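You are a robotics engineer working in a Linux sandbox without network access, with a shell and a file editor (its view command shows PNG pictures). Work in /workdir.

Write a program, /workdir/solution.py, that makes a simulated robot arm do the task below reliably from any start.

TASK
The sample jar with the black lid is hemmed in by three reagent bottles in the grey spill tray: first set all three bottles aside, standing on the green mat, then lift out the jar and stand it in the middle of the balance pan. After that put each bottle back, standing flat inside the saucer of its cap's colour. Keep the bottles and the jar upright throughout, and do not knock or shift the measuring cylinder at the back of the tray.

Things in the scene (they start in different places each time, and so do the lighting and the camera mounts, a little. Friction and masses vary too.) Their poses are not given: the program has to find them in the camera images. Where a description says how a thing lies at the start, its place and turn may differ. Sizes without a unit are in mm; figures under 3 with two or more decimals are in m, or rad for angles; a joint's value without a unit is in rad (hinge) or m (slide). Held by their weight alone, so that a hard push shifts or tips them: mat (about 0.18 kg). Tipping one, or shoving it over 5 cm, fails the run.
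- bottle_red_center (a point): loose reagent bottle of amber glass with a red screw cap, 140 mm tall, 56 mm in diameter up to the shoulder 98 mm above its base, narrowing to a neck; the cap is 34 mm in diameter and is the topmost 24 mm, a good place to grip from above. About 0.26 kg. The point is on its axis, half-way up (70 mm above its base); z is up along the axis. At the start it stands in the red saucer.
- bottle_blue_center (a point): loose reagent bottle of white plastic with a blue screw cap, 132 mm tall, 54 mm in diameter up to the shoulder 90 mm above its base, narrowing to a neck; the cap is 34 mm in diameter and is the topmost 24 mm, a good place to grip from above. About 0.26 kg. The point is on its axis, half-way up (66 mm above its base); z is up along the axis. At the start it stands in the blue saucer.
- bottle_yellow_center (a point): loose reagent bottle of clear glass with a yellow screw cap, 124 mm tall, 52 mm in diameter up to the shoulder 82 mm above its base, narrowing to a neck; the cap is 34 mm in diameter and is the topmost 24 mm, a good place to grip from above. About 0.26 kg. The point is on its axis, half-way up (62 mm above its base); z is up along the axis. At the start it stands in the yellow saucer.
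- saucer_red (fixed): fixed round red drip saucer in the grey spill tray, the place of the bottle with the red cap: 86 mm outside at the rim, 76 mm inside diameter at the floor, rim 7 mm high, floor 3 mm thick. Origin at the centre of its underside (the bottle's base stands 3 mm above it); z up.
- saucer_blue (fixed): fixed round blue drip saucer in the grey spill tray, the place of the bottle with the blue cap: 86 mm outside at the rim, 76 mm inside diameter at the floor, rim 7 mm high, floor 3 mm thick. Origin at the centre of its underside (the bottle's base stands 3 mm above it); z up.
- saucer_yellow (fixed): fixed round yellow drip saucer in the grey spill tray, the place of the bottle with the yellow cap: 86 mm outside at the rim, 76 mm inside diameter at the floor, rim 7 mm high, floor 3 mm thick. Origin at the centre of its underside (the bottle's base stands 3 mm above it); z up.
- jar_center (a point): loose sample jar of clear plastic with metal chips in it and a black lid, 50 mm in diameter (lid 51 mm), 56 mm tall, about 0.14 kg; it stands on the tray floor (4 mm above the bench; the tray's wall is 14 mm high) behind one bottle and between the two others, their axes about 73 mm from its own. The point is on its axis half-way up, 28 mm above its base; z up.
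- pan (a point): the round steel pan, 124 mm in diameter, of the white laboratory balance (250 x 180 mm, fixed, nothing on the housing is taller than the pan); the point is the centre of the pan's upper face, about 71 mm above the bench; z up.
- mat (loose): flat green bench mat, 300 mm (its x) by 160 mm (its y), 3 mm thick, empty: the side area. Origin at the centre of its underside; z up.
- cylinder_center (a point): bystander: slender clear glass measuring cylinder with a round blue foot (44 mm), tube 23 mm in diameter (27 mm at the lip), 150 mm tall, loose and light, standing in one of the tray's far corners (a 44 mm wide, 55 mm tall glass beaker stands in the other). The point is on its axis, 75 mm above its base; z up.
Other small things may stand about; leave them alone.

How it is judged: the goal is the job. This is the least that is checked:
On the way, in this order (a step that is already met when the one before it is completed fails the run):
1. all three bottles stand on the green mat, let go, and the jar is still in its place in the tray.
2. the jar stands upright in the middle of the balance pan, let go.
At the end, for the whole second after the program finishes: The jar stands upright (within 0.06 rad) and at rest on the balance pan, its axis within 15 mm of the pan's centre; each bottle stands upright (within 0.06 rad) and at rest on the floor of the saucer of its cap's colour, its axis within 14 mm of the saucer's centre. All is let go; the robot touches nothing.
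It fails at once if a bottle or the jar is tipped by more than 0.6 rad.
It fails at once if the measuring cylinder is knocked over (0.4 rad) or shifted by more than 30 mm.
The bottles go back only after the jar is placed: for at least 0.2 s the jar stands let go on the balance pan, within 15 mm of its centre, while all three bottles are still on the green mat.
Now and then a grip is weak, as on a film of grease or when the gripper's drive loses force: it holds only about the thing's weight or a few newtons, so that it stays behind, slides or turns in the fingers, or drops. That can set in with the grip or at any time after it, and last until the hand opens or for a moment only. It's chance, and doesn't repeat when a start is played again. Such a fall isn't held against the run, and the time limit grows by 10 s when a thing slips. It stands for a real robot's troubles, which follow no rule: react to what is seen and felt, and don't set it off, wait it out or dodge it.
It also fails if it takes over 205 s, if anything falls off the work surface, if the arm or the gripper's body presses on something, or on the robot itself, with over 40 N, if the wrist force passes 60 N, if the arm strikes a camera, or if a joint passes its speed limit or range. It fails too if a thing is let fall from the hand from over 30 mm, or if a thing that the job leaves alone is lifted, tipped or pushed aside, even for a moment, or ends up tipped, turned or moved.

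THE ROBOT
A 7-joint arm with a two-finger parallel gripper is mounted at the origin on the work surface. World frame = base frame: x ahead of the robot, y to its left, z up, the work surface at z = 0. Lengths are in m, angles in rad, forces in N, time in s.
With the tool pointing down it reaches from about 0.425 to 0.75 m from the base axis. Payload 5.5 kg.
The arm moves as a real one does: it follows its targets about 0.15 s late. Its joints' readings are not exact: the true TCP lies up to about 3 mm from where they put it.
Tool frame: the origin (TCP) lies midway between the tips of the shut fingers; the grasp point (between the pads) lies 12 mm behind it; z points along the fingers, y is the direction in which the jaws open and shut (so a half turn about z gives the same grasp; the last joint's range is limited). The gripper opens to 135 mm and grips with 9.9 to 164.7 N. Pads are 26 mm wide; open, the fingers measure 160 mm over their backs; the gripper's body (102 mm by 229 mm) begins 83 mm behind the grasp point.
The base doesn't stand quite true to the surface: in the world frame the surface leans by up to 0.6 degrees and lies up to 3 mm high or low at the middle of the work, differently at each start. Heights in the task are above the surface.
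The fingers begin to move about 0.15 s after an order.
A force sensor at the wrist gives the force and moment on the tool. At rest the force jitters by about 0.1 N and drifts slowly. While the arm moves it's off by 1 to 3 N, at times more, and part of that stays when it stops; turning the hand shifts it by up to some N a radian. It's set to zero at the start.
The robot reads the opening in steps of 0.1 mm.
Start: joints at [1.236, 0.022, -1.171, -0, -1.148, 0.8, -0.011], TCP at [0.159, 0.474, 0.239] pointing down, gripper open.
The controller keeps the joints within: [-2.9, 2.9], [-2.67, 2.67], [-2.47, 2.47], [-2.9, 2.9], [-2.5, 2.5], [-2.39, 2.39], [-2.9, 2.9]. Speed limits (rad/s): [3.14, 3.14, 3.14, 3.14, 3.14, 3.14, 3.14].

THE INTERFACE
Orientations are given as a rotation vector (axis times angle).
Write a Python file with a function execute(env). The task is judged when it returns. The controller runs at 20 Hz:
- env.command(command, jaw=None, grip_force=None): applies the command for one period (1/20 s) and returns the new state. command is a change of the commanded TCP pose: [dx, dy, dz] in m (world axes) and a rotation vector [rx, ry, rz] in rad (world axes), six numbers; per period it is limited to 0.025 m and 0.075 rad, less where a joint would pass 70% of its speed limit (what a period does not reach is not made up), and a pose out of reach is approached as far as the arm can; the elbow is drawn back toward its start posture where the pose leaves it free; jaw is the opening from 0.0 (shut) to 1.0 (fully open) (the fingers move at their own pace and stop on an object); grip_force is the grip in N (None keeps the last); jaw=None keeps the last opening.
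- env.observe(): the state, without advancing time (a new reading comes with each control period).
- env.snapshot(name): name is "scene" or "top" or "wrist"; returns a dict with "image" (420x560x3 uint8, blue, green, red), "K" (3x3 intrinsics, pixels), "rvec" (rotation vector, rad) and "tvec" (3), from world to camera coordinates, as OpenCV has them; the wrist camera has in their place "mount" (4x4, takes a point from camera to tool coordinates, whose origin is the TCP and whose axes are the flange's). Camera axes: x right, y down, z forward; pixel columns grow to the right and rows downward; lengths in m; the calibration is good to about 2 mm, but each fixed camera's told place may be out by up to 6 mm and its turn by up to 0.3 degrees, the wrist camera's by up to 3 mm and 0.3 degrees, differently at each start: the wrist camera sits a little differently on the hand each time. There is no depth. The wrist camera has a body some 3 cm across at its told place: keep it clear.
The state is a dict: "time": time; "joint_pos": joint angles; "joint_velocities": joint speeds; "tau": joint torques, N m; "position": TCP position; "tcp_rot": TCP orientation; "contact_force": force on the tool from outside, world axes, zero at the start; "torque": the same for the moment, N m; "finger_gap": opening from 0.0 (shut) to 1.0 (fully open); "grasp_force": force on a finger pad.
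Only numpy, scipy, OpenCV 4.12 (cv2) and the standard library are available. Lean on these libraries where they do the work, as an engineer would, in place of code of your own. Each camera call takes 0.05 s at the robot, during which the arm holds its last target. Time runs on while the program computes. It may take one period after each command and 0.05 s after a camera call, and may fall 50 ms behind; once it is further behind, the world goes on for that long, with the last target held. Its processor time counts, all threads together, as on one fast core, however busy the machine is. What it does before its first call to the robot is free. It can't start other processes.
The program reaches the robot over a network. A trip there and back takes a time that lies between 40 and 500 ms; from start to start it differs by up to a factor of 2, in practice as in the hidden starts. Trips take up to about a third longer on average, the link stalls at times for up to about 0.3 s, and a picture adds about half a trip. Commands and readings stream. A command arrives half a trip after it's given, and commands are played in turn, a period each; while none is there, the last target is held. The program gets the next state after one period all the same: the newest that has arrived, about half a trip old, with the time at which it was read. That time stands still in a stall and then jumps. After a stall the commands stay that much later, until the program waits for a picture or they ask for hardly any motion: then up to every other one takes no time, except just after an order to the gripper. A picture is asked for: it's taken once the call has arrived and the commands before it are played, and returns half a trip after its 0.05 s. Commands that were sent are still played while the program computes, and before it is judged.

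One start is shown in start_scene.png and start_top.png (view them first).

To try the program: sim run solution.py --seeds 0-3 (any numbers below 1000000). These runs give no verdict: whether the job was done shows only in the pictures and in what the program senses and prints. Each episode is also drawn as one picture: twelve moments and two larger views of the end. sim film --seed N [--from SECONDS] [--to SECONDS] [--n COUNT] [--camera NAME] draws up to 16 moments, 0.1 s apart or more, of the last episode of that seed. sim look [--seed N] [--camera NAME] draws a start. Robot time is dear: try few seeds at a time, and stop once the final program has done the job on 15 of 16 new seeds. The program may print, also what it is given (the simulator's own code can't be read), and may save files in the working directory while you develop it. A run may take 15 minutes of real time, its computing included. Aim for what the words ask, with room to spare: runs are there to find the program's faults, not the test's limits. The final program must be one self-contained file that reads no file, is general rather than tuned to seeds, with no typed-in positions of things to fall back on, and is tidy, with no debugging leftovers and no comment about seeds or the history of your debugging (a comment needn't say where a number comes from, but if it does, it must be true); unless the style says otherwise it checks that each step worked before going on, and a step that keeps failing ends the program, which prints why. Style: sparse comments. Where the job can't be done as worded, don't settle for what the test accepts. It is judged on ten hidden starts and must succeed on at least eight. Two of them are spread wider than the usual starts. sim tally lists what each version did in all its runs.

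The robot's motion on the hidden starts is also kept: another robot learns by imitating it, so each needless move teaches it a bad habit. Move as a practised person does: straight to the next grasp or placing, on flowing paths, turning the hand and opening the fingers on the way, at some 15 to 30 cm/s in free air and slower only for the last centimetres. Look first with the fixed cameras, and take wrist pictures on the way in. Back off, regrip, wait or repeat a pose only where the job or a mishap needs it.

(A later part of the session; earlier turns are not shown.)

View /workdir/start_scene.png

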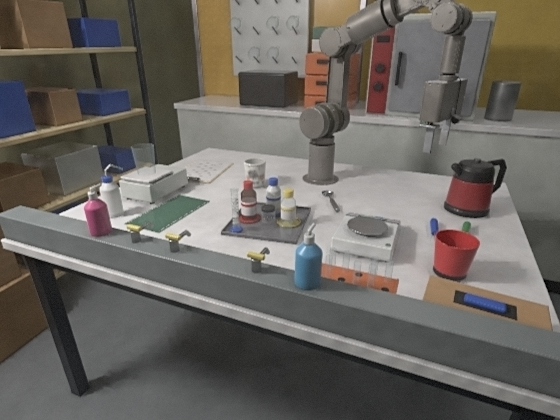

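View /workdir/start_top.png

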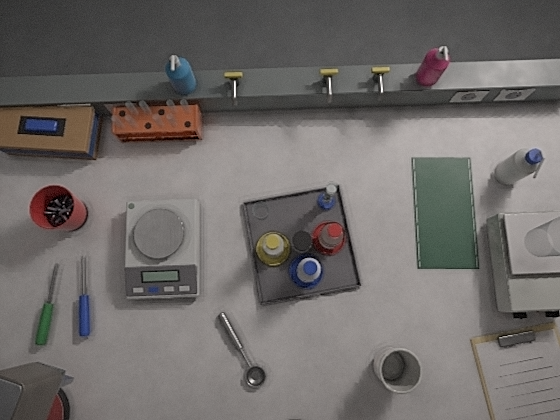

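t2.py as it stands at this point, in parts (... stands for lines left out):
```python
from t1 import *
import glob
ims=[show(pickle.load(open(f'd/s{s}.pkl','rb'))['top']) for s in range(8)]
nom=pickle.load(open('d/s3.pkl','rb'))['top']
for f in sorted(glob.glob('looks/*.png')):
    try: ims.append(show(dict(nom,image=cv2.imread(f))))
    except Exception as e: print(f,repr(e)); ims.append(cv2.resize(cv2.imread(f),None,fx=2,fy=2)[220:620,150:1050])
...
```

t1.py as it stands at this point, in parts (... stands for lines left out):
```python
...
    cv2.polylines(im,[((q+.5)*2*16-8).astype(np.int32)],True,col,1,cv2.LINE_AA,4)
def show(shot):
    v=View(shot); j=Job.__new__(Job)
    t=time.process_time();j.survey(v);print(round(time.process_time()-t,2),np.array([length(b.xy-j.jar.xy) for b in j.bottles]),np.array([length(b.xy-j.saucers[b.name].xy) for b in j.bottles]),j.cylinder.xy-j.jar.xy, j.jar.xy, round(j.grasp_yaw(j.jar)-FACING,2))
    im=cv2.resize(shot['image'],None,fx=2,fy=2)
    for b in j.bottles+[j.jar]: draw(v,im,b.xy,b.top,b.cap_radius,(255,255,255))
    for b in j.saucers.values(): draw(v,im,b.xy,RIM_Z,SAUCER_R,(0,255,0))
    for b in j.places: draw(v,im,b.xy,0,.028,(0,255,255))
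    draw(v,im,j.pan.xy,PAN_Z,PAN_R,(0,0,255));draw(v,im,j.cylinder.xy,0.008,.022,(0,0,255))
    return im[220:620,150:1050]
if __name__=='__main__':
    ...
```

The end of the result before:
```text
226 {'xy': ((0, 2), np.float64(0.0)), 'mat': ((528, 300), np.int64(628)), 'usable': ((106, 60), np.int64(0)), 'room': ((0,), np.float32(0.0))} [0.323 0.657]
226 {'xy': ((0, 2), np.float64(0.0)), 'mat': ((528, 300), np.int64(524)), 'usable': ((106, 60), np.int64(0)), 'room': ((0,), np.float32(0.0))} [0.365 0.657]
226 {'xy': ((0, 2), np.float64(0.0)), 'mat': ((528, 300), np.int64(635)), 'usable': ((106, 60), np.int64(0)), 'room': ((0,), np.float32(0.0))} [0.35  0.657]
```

```bash
cd /workdir; cat > t3.py <<'E'
from t1 import *
import glob
cv2.setNumThreads(1)
nom=pickle.load(open('d/s3.pkl','rb'))['top']
sh=[pickle.load(open(f'd/s{s}.pkl','rb'))['top'] for s in range(8)]+[dict(nom,image=cv2.imread(f)) for f in sorted(glob.glob('looks/*.png'))]
o=[]
for k,s in enumerate(sh):
    v=View(s); b=BenchMap(v,RIM_Z); sa=find_saucers(v,b); S=np.array(list(sa.values())); c=S.mean(0)
    f=cv2.GaussianBlur(-0.5*np.log(v.image.mean(2)+15),(0,0),.7)
    C=c+grid(.11,.002); ap=cdist(C,S); C=C[(ap.min(1)>.06)&(ap.max(1)<.155)]
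    n=unit(np.linspace(0,2*np.pi,32,endpoint=False))
    a=v.sample(f,C[:,None]+.022*n,.06); e=a-v.sample(f,C[:,None]+.029*n,.06)
    inn=np.hstack([a,v.sample(f,C[:,None]+.012*n,.06)])
    sc=(e/(abs(e)+.02)).mean(1)-5*inn.std(1)+1.0*(inn.mean(1)-np.median(inn))
    i=sc.argmax(); far=length(C-C[i])>.018
    cy=find_cylinder(v,b,c+[.02,0],Thing('blue',.132,.027,.017,.024,sa['blue'],.007))
    print(k,round(sc[i],2),round(sc[far].max(),2),round(length(cy-C[i]),3),round(length(cy-c),3))
    xy=c+grid(.15,.00125).reshape(241,241,2)
    im=np.clip(v.sample(v.image,xy,.06)*1.8,0,255).astype(np.uint8); cv2.circle(im,tuple(np.round((C[i]-c)/.00125+120).astype(int).tolist()),3,(0,255,0),-1); cv2.putText(im,str(k),(5,20),0,.6,(255,0,255),2); o.append(im)
cv2.imwrite('m.png',np.vstack([np.hstack(o[i:i+8]) for i in range(0,48,8)]))
E
python3 t3.py | paste - - -
```

View /workdir/m.png

```text
0 0.8 0.15 0.129 0.148	1 0.76 0.48 0.133 0.151	2 0.98 0.13 0.134 0.147
3 0.77 0.44 0.129 0.147	4 1.0 0.17 0.126 0.142	5 0.79 0.18 0.092 0.142
6 0.9 0.3 0.128 0.144	7 0.65 0.25 0.129 0.144	8 0.87 0.15 0.128 0.143
9 0.86 0.3 0.087 0.149	10 0.75 0.42 0.079 0.144	11 0.91 0.17 0.098 0.149
12 0.84 0.09 0.131 0.146	13 0.8 0.48 0.131 0.148	14 0.33 0.17 0.12 0.148
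15 0.81 0.15 0.126 0.145	16 0.57 0.46 0.129 0.152	17 0.43 0.42 0.126 0.146
18 0.7 0.24 0.124 0.143	19 0.55 0.13 0.126 0.144	20 0.98 0.13 0.1 0.146
21 0.8 0.25 0.102 0.145	22 0.59 0.28 0.126 0.146	23 0.62 0.47 0.127 0.148
24 0.32 0.3 0.072 0.153	25 0.48 0.19 0.133 0.152	26 0.51 0.28 0.126 0.144
27 0.92 0.14 0.131 0.15	28 0.89 0.51 0.128 0.144	29 0.96 0.16 0.102 0.147
30 0.61 0.31 0.124 0.144	31 0.57 0.32 0.121 0.145	32 0.75 0.4 0.129 0.146
33 0.69 0.3 0.125 0.143	34 0.56 0.31 0.131 0.147	35 0.76 0.3 0.122 0.142
36 0.78 0.24 0.134 0.153	37 0.8 0.46 0.129 0.146	38 0.81 0.18 0.11 0.14
39 0.98 0.23 0.13 0.149	40 0.59 0.49 0.219 0.146	41 0.8 0.2 0.107 0.146
42 0.77 0.36 0.129 0.148	43 0.65 0.38 0.126 0.144	44 0.81 0.2 0.135 0.151
45 0.17 0.12 0.132 0.151	46 0.74 0.51 0.127 0.143	47 0.84 0.1 0.128 0.146
```

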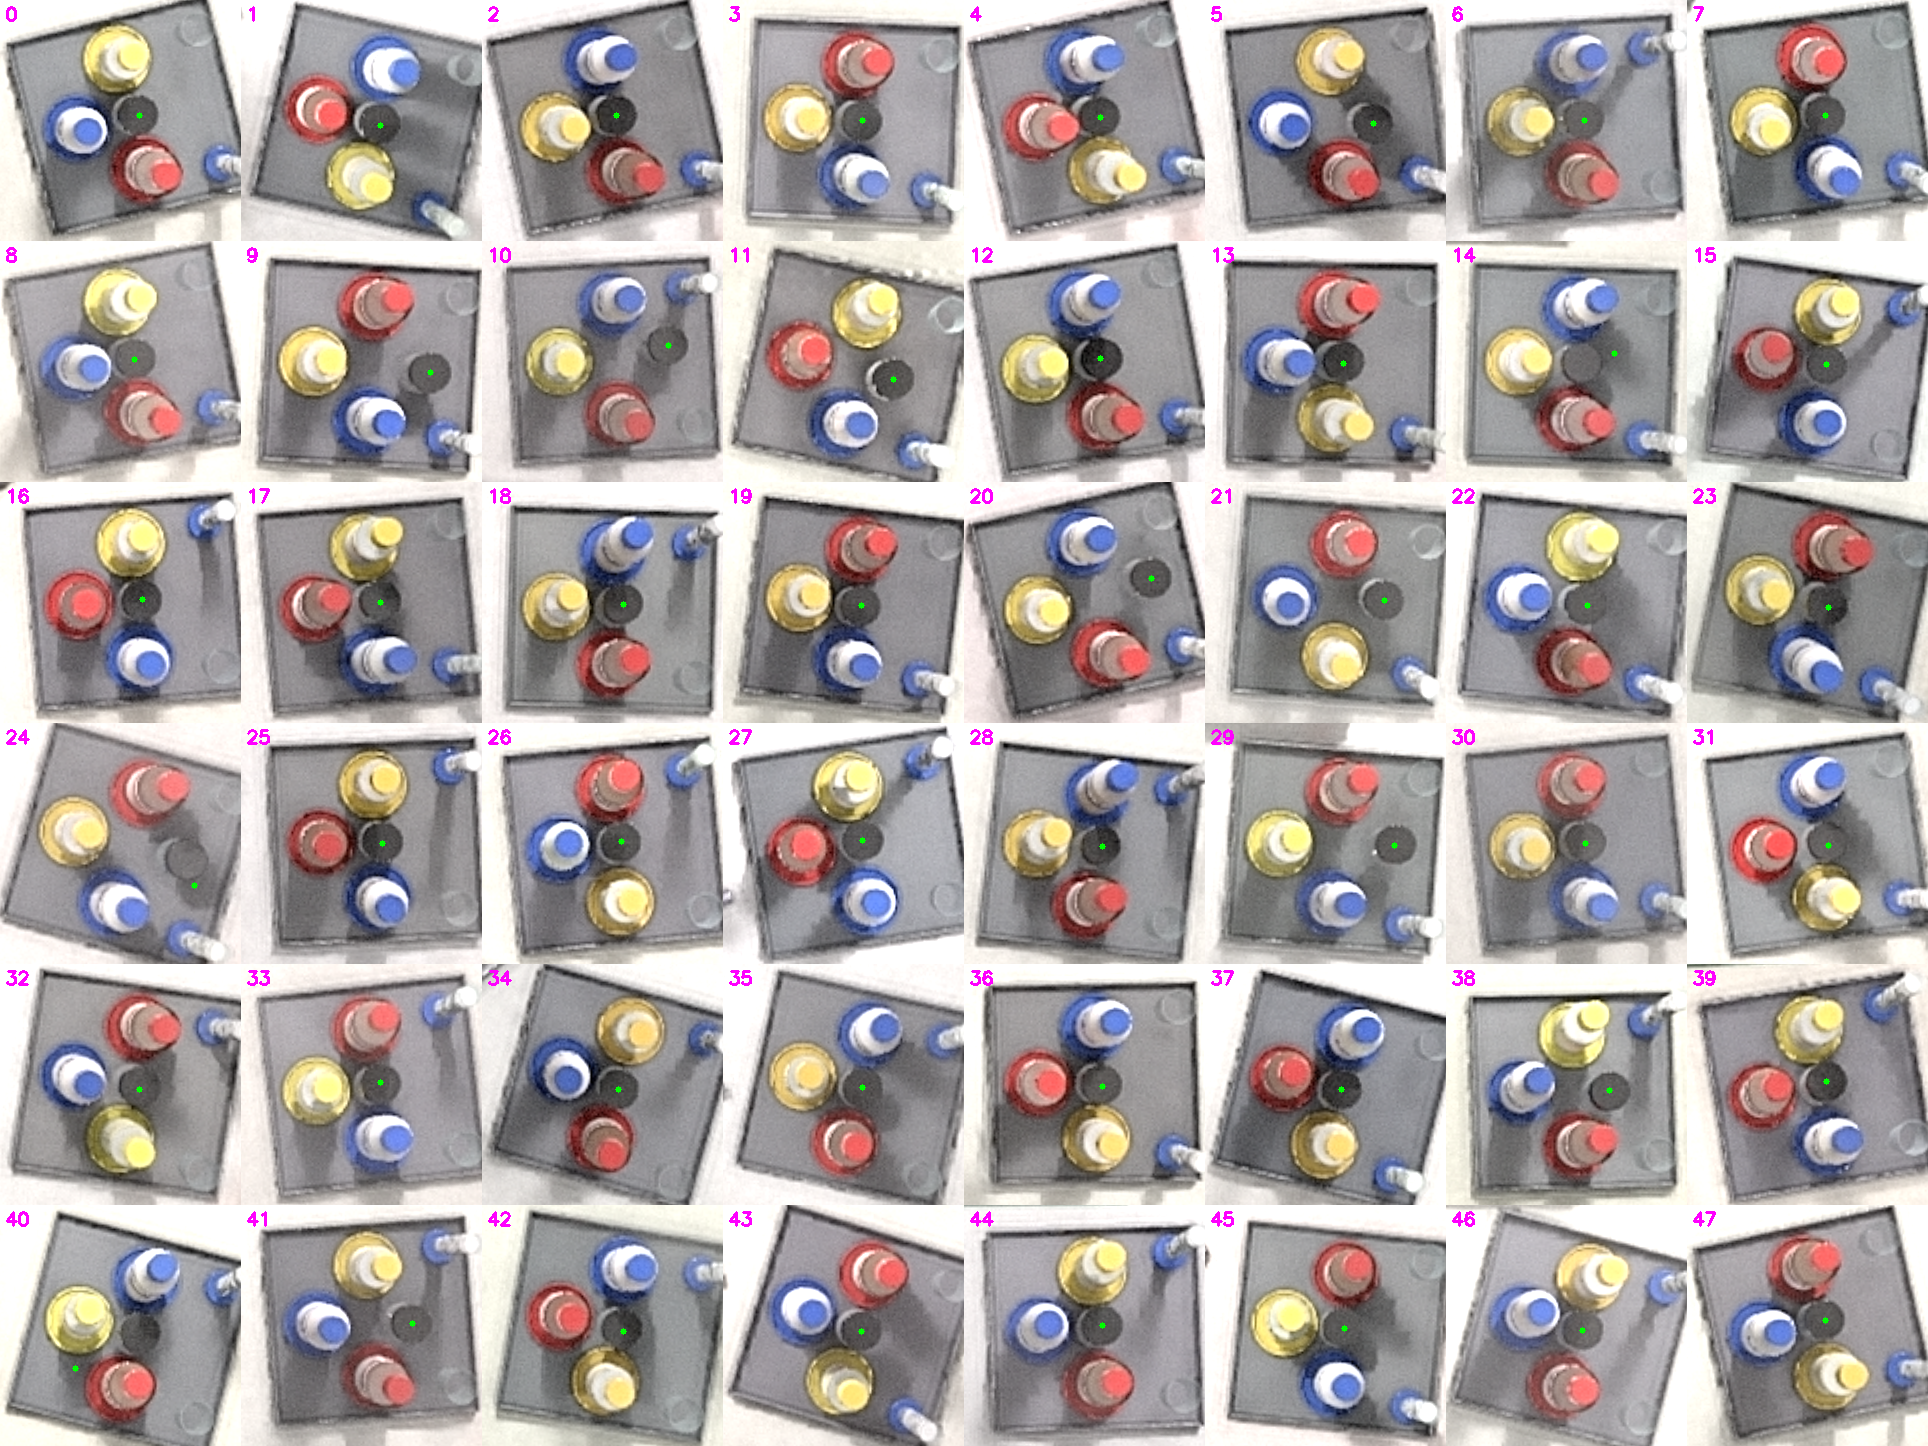

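```bash
cd /workdir; python3 - <<'E'
s=open('solution.py').read()
def rep(a,b,new):
    global s
    i=s.index(a); j=s.index(b,i); s=s[:i]+new+s[j:]
rep('class BenchMap','    def offsets','''class BenchMap:
    """A picture redrawn as a map of the bench at one height."""
    STEP = 0.0025

    def __init__(self, view, z, centre=(0.52, 0.0), half=(0.38, 0.64)):
        xs, ys = (np.arange(c - h, c + h, self.STEP) for c, h in zip(centre, half))
        self.xy = np.stack(np.meshgrid(xs, ys), -1)
        self.image = view.sample(view.image, self.xy, z)
        self.reachable = abs(length(self.xy) - np.mean(REACH)) < np.ptp(REACH) / 2 + 0.05

''')
rep('def find_cylinder','def find_pan','''def tray_frame(saucers):
    """The point between the side saucers, and the directions to the tray's back and to its left."""
    points = np.array(list(saucers.values()))
    front = points[cdist(points, points).sum(1).argmin()]
    middle = (points.sum(0) - front) / 2
    back = (middle - front) / length(middle - front)
    return middle, back, np.array([-back[1], back[0]])


def find_cylinder(view, tray, blue):
    middle, back, left = tray
    bench = BenchMap(view, TRAY_Z + 0.005, middle, (0.2, 0.2))
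    behind_cap = view.eye[:2] + (blue.xy - view.eye[:2]) * view.eye[2] / (view.eye[2] - blue.top)
    elsewhere = (length(bench.xy - blue.xy) > 0.047) & (length(bench.xy - behind_cap) > 0.024)
    foot = np.clip(tint(bench.image, "blue"), 0, 0.2) * elsewhere
    score = bench.ring(foot, 0.010, 0.022) - bench.ring(foot, 0.025, 0.032)
    offset = bench.xy - middle
    corners = (offset @ back > 0.05) & (abs(offset @ left) > 0.04) & (length(offset) < 0.18)
    return bench.peak(score, corners, 0.03, "measuring cylinder")


def find_jar(view, tray):
    middle, back, left = tray
    bench = BenchMap(view, TRAY_Z + JAR[0], middle, (0.15, 0.15))
    dark = darkness(bench.image)
    contrast = bench.ring(dark, 0, 0.022) - bench.ring(dark, 0.029, 0.037)
    offset = bench.xy - middle
    score = bench.roundness(dark, JAR[1]) + 1.5 * contrast + 0.12 * (length(offset) < 0.015)
    behind = (abs(offset @ back - 0.035) < 0.055) & (abs(offset @ left) < 0.045)
    return bench.peak(score, behind, 0.1, "jar")


''')
rep('def find_mat_places','    usable =','''def find_mat(bench):
    """Mask of the mat without whatever lies on it."""
    grey = np.median(bench.image[bench.reachable], axis=0)
    green = cv2.GaussianBlur(tint(bench.image * (grey.mean() / grey), "green"), (0, 0), 0.7)
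    coarse, xy = np.clip(green, 0, 0.06)[::3, ::3], bench.xy[::3, ::3]
    window = grid(24, 1).reshape(49, 49, 2) * 3 * bench.STEP

    def beyond(offset, angle):
        return np.maximum(abs(offset @ unit(angle)) - 0.15, abs(offset @ unit(angle + np.pi / 2)) - 0.08)

    angles, scores = np.radians(np.arange(0, 180, 3)), []
    for angle in angles:
        edge = beyond(window, angle)
        inside, border = edge < 0, (edge >= 0) & (edge < 0.015)
        kernel = inside / inside.sum() - 0.5 * border / border.sum()
        scores.append(cv2.filter2D(coarse, -1, kernel, borderType=cv2.BORDER_CONSTANT))
    best = np.argmax([score.max() for score in scores])
    centre = bench.peak(scores[best], True, 0.02, "mat", xy)
    usual = cv2.medianBlur(np.clip(green * 1000, 0, 255).astype(np.uint8), 31) / 1000
    return (beyond(bench.xy - centre, angles[best]) < 0) & (green > 0.5 * usual)


def find_mat_places(bench, tray):
    """Three free places on the mat, the one farthest from the tray first."""
    room = cv2.distanceTransform(find_mat(bench).astype(np.uint8), cv2.DIST_L2, 5)[::5, ::5] * bench.STEP
    xy = bench.xy[::5, ::5]
''')
rep('    if not 3 <=','    single','')
s=s.replace("if not np.isfinite(cost.min()):","if not np.isfinite(cost).any():")
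s=s.replace("def peak(self, score, allowed, least, what):","def peak(self, score, allowed, least, what, xy=None):").replace("return self.xy.reshape(-1, 2)[score.argmax()]","return (self.xy if xy is None else xy).reshape(-1, 2)[score.argmax()]")
s=s.replace("rows of x, y, z, yaw","rows of x, y, z, yaw, lean")
s=s.replace("return np.column_stack([xy, z, start[3] + (goal[3] - start[3]) * u * u * (3 - 2 * u)])","return np.column_stack([xy, z, start[3:] + np.outer(u * u * (3 - 2 * u), goal[3:] - start[3:])])")
rep('def body_gap','def plan','''def room(poses, obstacles, opening, load=None):
    """Free distance, beside or above, for each part of the hand, each obstacle and each pose."""
    z, yaw, lean = poses[:, 2:].T
    offset = obstacles[:, None, :2] - poses[:, :2]
    radius, top = obstacles[:, 2:3], obstacles[:, 3:4]
    x, y = (offset * unit(yaw)).sum(-1), abs((offset * unit(yaw + np.pi / 2)).sum(-1))
    body = np.hypot(np.maximum(abs(x - BODY_ABOVE_TCP * np.sin(lean)) - BODY_HALF[0], 0),
                    np.maximum(y - BODY_HALF[1], 0))
    finger = np.hypot(np.maximum(abs(x) - 0.013, 0), np.maximum(abs(y - opening / 2 - 0.006) - 0.007, 0))
    parts = [(finger, z), (body, z + BODY_ABOVE_TCP - BODY_HALF[0] * np.sin(lean))]
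    if load:
        parts.append((length(offset) - load.radius, z + BITE - load.height))
    return np.vstack([np.maximum(beside - radius, 1.5 * (under - top)) for beside, under in parts])


''')
s=s.replace('''        if within and clearance(path, obstacles, opening, load) >= 0:
''','''        free = room(path, obstacles, opening, load)
        wanted = np.minimum(np.minimum(free[:, 0], free[:, -1]) - 0.004, 0.022)
        if within and (free.min(1) >= wanted).all():
''')
s=s.replace("abs(steps[:, 3]) * SPEED","length(steps[:, 3:]) * SPEED")
s=s.replace("x_axis[0]) - FACING)]","x_axis[0]) - FACING), 0]")
s=s.replace('Rotation.from_euler("xz", [np.pi, pose[3]])','Rotation.from_euler("xyz", [np.pi, pose[4], pose[3]])')
rep('        centre = find_jar','        self.pan =','''        tray = middle, _, left = tray_frame(saucers)
        self.jar = Thing("jar", *JAR, 0.0255, 0.010, find_jar(view, tray), TRAY_Z)
        self.cylinder = Spot(find_cylinder(view, tray, self.bottles[1]), TRAY_Z, 0)
        self.beaker = Spot(self.cylinder.xy - 2 * left * ((self.cylinder.xy - middle) @ left), TRAY_Z, 0)
''')
s=s.replace("find_mat_places(bench, centre)","find_mat_places(bench, middle)")
s=s.replace("self.pan, self.cylinder]","self.pan, self.cylinder, self.beaker]")
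rep('    def obstacles','    def refine_saucer','''    def obstacles(self, skip=None):
        """Upright cylinders: x, y, radius, top."""
        return np.array([[*t.xy, t.radius, t.top] for t in self.bottles + [self.jar] if t is not skip]
                        + [[*self.cylinder.xy, *CYLINDER], [*self.beaker.xy, *BEAKER], [*self.pan.xy, PAN_R, PAN_Z]])

    def grasp(self, thing):
        """The grasp with the least turn and lean of the hand that leaves room all round."""
        turn, lean = (a.ravel() for a in np.meshgrid(np.linspace(-1.6, 1.6, 33), np.linspace(0, 0.3, 4)))
        poses = np.column_stack([np.tile([*thing.xy, thing.top - BITE], (len(turn), 1)), FACING + turn, lean])
        free = np.minimum(room(poses, self.obstacles(thing), thing.opening).min(0), 0.028)
        return poses[np.argmax(free - 0.004 * abs(turn) - 0.03 * lean)]

    def travel(self, goal):
        arm, obstacles = self.arm, self.obstacles()
        below = obstacles[length(obstacles[:, :2] - arm.pose[:2]) < 0.04, 3]
        rise = max(below.max(initial=0) + 0.01 - arm.pose[2], 0)
        lowest = max(arm.pose[2] + rise + 0.03 * (rise > 0), goal[2] + 0.01)
        arm.follow(plan(arm.pose, goal, rise, 0, lowest, obstacles, arm.opening))

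''')
s=s.replace("CYLINDER_R, CYLINDER_TOP = 0.018, 0.154","CYLINDER, BEAKER = (0.017, 0.154), (0.028, 0.059)     # radius with some slack, top")
s=s.replace("self.travel(thing.xy, thing.top + 0.045, self.grasp_yaw(thing))","self.travel(np.r_[thing.xy, thing.top + 0.045, self.grasp(thing)[3], 0])")
s=s.replace('''        goal = np.r_[xy, thing.top - BITE, self.grasp_yaw(thing)]
        above = np.r_[xy, thing.top + 0.005, goal[3]]
        path = np.vstack([bezier(arm.pose, above + [0, 0, 0.02, 0], above), goal])''','''        goal = self.grasp(thing)
        above = goal + (BITE + 0.005) * UP
        path = np.vstack([bezier(arm.pose, above + 0.02 * UP, above), goal])''')
s=s.replace("TRIES = 5","TRIES = 5\nUP = np.array([0, 0, 1, 0, 0])")
s=s.replace("arm.pose[3]]","arm.pose[3:]]").replace("goal + [0, 0, 0.012, 0]","goal + 0.012 * UP").replace("np.array([0, 0, 0.004 / arm.delay * DT, 0])","0.004 / arm.delay * DT * UP")
s=s.replace("self.travel(self.arm.pose[:2], 0.22, FACING)","self.travel(np.r_[self.arm.pose[:2], 0.22, FACING, 0])")
s=s.replace("def execute(env):\n","def execute(env):\n    cv2.setNumThreads(1)\n")
open('solution.py','w').write(s)
E
sed -i 's/round(j.grasp_yaw(j.jar)-FACING,2)/j.grasp(j.jar)[3:]-[FACING,0]/; s/^ims=\[\]/cv2.setNumThreads(1)/; s/draw(v,im,j.cylinder.xy,0.008,.022,(0,0,255))/&;draw(v,im,j.beaker.xy,0.059,.022,(255,0,255))/' t1.py; python3 t2.py
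```

View /workdir/m0.png

View /workdir/m1.png

```text
1.08 [0.072 0.074 0.074] [0.001 0.005 0.001] [0.115 0.063] [0.577 0.02 ] [1.2 0. ]
1.15 [0.071 0.066 0.069] [0.003 0.006 0.004] [0.07  0.113] [0.567 0.124] [0.1 0. ]
1.08 [0.076 0.064 0.069] [0.003 0.002 0.002] [0.115 0.07 ] [0.657 0.047] [0.8 0. ]
1.08 [0.073 0.073 0.071] [0.002 0.003 0.002] [0.095 0.09 ] [0.599 0.052] [-1.4  0. ]
1.05 [0.071 0.062 0.074] [0.004 0.003 0.001] [0.113 0.063] [0.688 0.033] [0. 0.]
1.09 [0.071 0.111 0.092] [0.    0.003 0.004] [0.065 0.065] [0.615 0.075] [-1.5  0. ]
1.06 [0.075 0.064 0.074] [0.003 0.004 0.002] [ 0.09  -0.093] [0.666 0.024] [1.1 0. ]
1.05 [0.072 0.073 0.068] [0.004 0.003 0.004] [0.105 0.073] [0.543 0.107] [1.4 0. ]
1.04 [0.072 0.064 0.075] [0.002 0.001 0.002] [0.113 0.065] [0.634 0.043] [0.9 0. ]
1.06 [0.103 0.132 0.092] [0.003 0.004 0.001] [0.025 0.085] [0.689 0.006] [0.5 0. ]
1.05 [0.082 0.12  0.106] [0.003 0.011 0.004] [ 0.028 -0.073] [0.619 0.046] [-0.6  0. ]
1.06 [0.096 0.113 0.078] [0.003 0.002 0.001] [0.035 0.093] [ 0.616 -0.003] [0.4 0. ]
1.07 [0.075 0.066 0.075] [0.003 0.006 0.004] [0.108 0.075] [ 0.658 -0.011] [1. 0.]
1.06 [0.075 0.069 0.074] [0.    0.005 0.001] [0.093 0.095] [0.67  0.039] [-1.2  0. ]
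1.06 [0.074 0.065 0.071] [0.003 0.002 0.003] [0.093 0.098] [ 0.671 -0.027] [1.1 0. ]
1.06 [0.073 0.073 0.071] [0.005 0.003 0.002] [ 0.105 -0.075] [ 0.521 -0.041] [0.1 0. ]
1.05 [0.079 0.073 0.069] [0.002 0.003 0.002] [ 0.085 -0.098] [0.479 0.005] [0. 0.]
1.07 [0.075 0.072 0.075] [0.003 0.004 0.003] [0.1   0.085] [ 0.682 -0.031] [0. 0.]
1.07 [0.073 0.071 0.075] [0.003 0.002 0.004] [ 0.095 -0.083] [ 0.607 -0.105] [-1.2  0. ]
1.22 [0.071 0.068 0.076] [0.001 0.005 0.   ] [0.085 0.095] [0.58  0.039] [-1.  0.]
1.07 [0.105 0.133 0.091] [0.003 0.005 0.002] [0.05  0.088] [0.674 0.009] [-1.2  0. ]
1.1 [0.098 0.122 0.079] [0.002 0.002 0.007] [0.038 0.098] [0.536 0.08 ] [0.8 0. ]
1.09 [0.075 0.079 0.078] [0.001 0.005 0.002] [0.08  0.103] [0.646 0.049] [-1.3  0. ]
1.09 [0.079 0.074 0.07 ] [0.001 0.001 0.003] [0.075 0.108] [0.65  0.136] [-1.3  0. ]
1.1 [0.103 0.131 0.093] [0.003 0.002 0.003] [0.01  0.108] [0.715 0.075] [-1.4  0. ]
1.07 [0.077 0.075 0.075] [0.    0.002 0.003] [ 0.09  -0.095] [0.507 0.076] [0. 0.]
1.06 [0.073 0.07  0.077] [0.004 0.004 0.003] [ 0.088 -0.095] [ 0.519 -0.063] [-1.3  0. ]
1.07 [0.077 0.079 0.072] [0.006 0.005 0.004] [ 0.08  -0.105] [ 0.509 -0.057] [-0.1  0. ]
1.06 [0.077 0.065 0.069] [0.004 0.004 0.005] [ 0.105 -0.078] [ 0.664 -0.083] [0. 0.]
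1.06 [0.103 0.129 0.093] [0.003 0.005 0.001] [0.018 0.103] [ 0.662 -0.031] [0.5 0. ]
1.08 [0.076 0.074 0.076] [0.003 0.004 0.003] [0.1   0.078] [0.589 0.047] [1.4 0. ]
1.06 [0.067 0.067 0.081] [0.002 0.006 0.001] [0.105 0.065] [ 0.589 -0.012] [-0.1  0. ]
1.11 [0.075 0.077 0.075] [0.    0.004 0.   ] [ 0.103 -0.075] [0.625 0.12 ] [-1.2  0. ]
1.08 [0.068 0.063 0.076] [0.004 0.007 0.002] [ 0.083 -0.098] [ 0.598 -0.026] [1. 0.]
1.07 [0.073 0.066 0.076] [0.003 0.001 0.002] [ 0.12 -0.06] [0.481 0.141] [1.4 0. ]
1.08 [0.068 0.073 0.075] [0.007 0.001 0.002] [ 0.11  -0.063] [0.5   0.034] [-1.4  0. ]
1.1 [0.069 0.063 0.079] [0.004 0.005 0.003] [0.103 0.088] [0.616 0.069] [0. 0.]
1.07 [0.068 0.072 0.072] [0.006 0.003 0.004] [0.068 0.11 ] [ 0.544 -0.014] [-0.1  0. ]
1.04 [0.091 0.098 0.069] [0.003 0.004 0.   ] [ 0.058 -0.095] [ 0.662 -0.102] [-1.1  0. ]
1.07 [0.07  0.073 0.078] [0.005 0.003 0.004] [ 0.078 -0.105] [ 0.617 -0.112] [-0.1  0. ]
1.04 [0.074 0.074 0.065] [0.003 0.002 0.01 ] [ 0.11  -0.063] [ 0.52  -0.062] [0. 0.]
1.14 [0.078 0.107 0.083] [0.001 0.002 0.003] [ 0.045 -0.1  ] [0.645 0.102] [-0.8  0. ]
1.06 [0.075 0.067 0.077] [0.002 0.008 0.003] [ 0.11  -0.068] [0.563 0.107] [0.2 0. ]
1.05 [0.076 0.074 0.078] [0.006 0.004 0.008] [0.06 0.11] [0.516 0.102] [-1.1  0. ]
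1.09 [0.076 0.077 0.072] [0.001 0.008 0.003] [ 0.095 -0.095] [ 0.594 -0.041] [1.4 0. ]
1.06 [0.048 0.097 0.103] [0.002 0.002 0.004] [0.068 0.07 ] [0.519 0.021] [1.3 0. ]
1.06 [0.076 0.064 0.07 ] [0.004 0.005 0.003] [ 0.118 -0.055] [ 0.603 -0.005] [1.3 0. ]
1.07 [0.073 0.072 0.071] [0.004 0.002 0.005] [0.113 0.063] [ 0.655 -0.004] [1.3 0. ]
```

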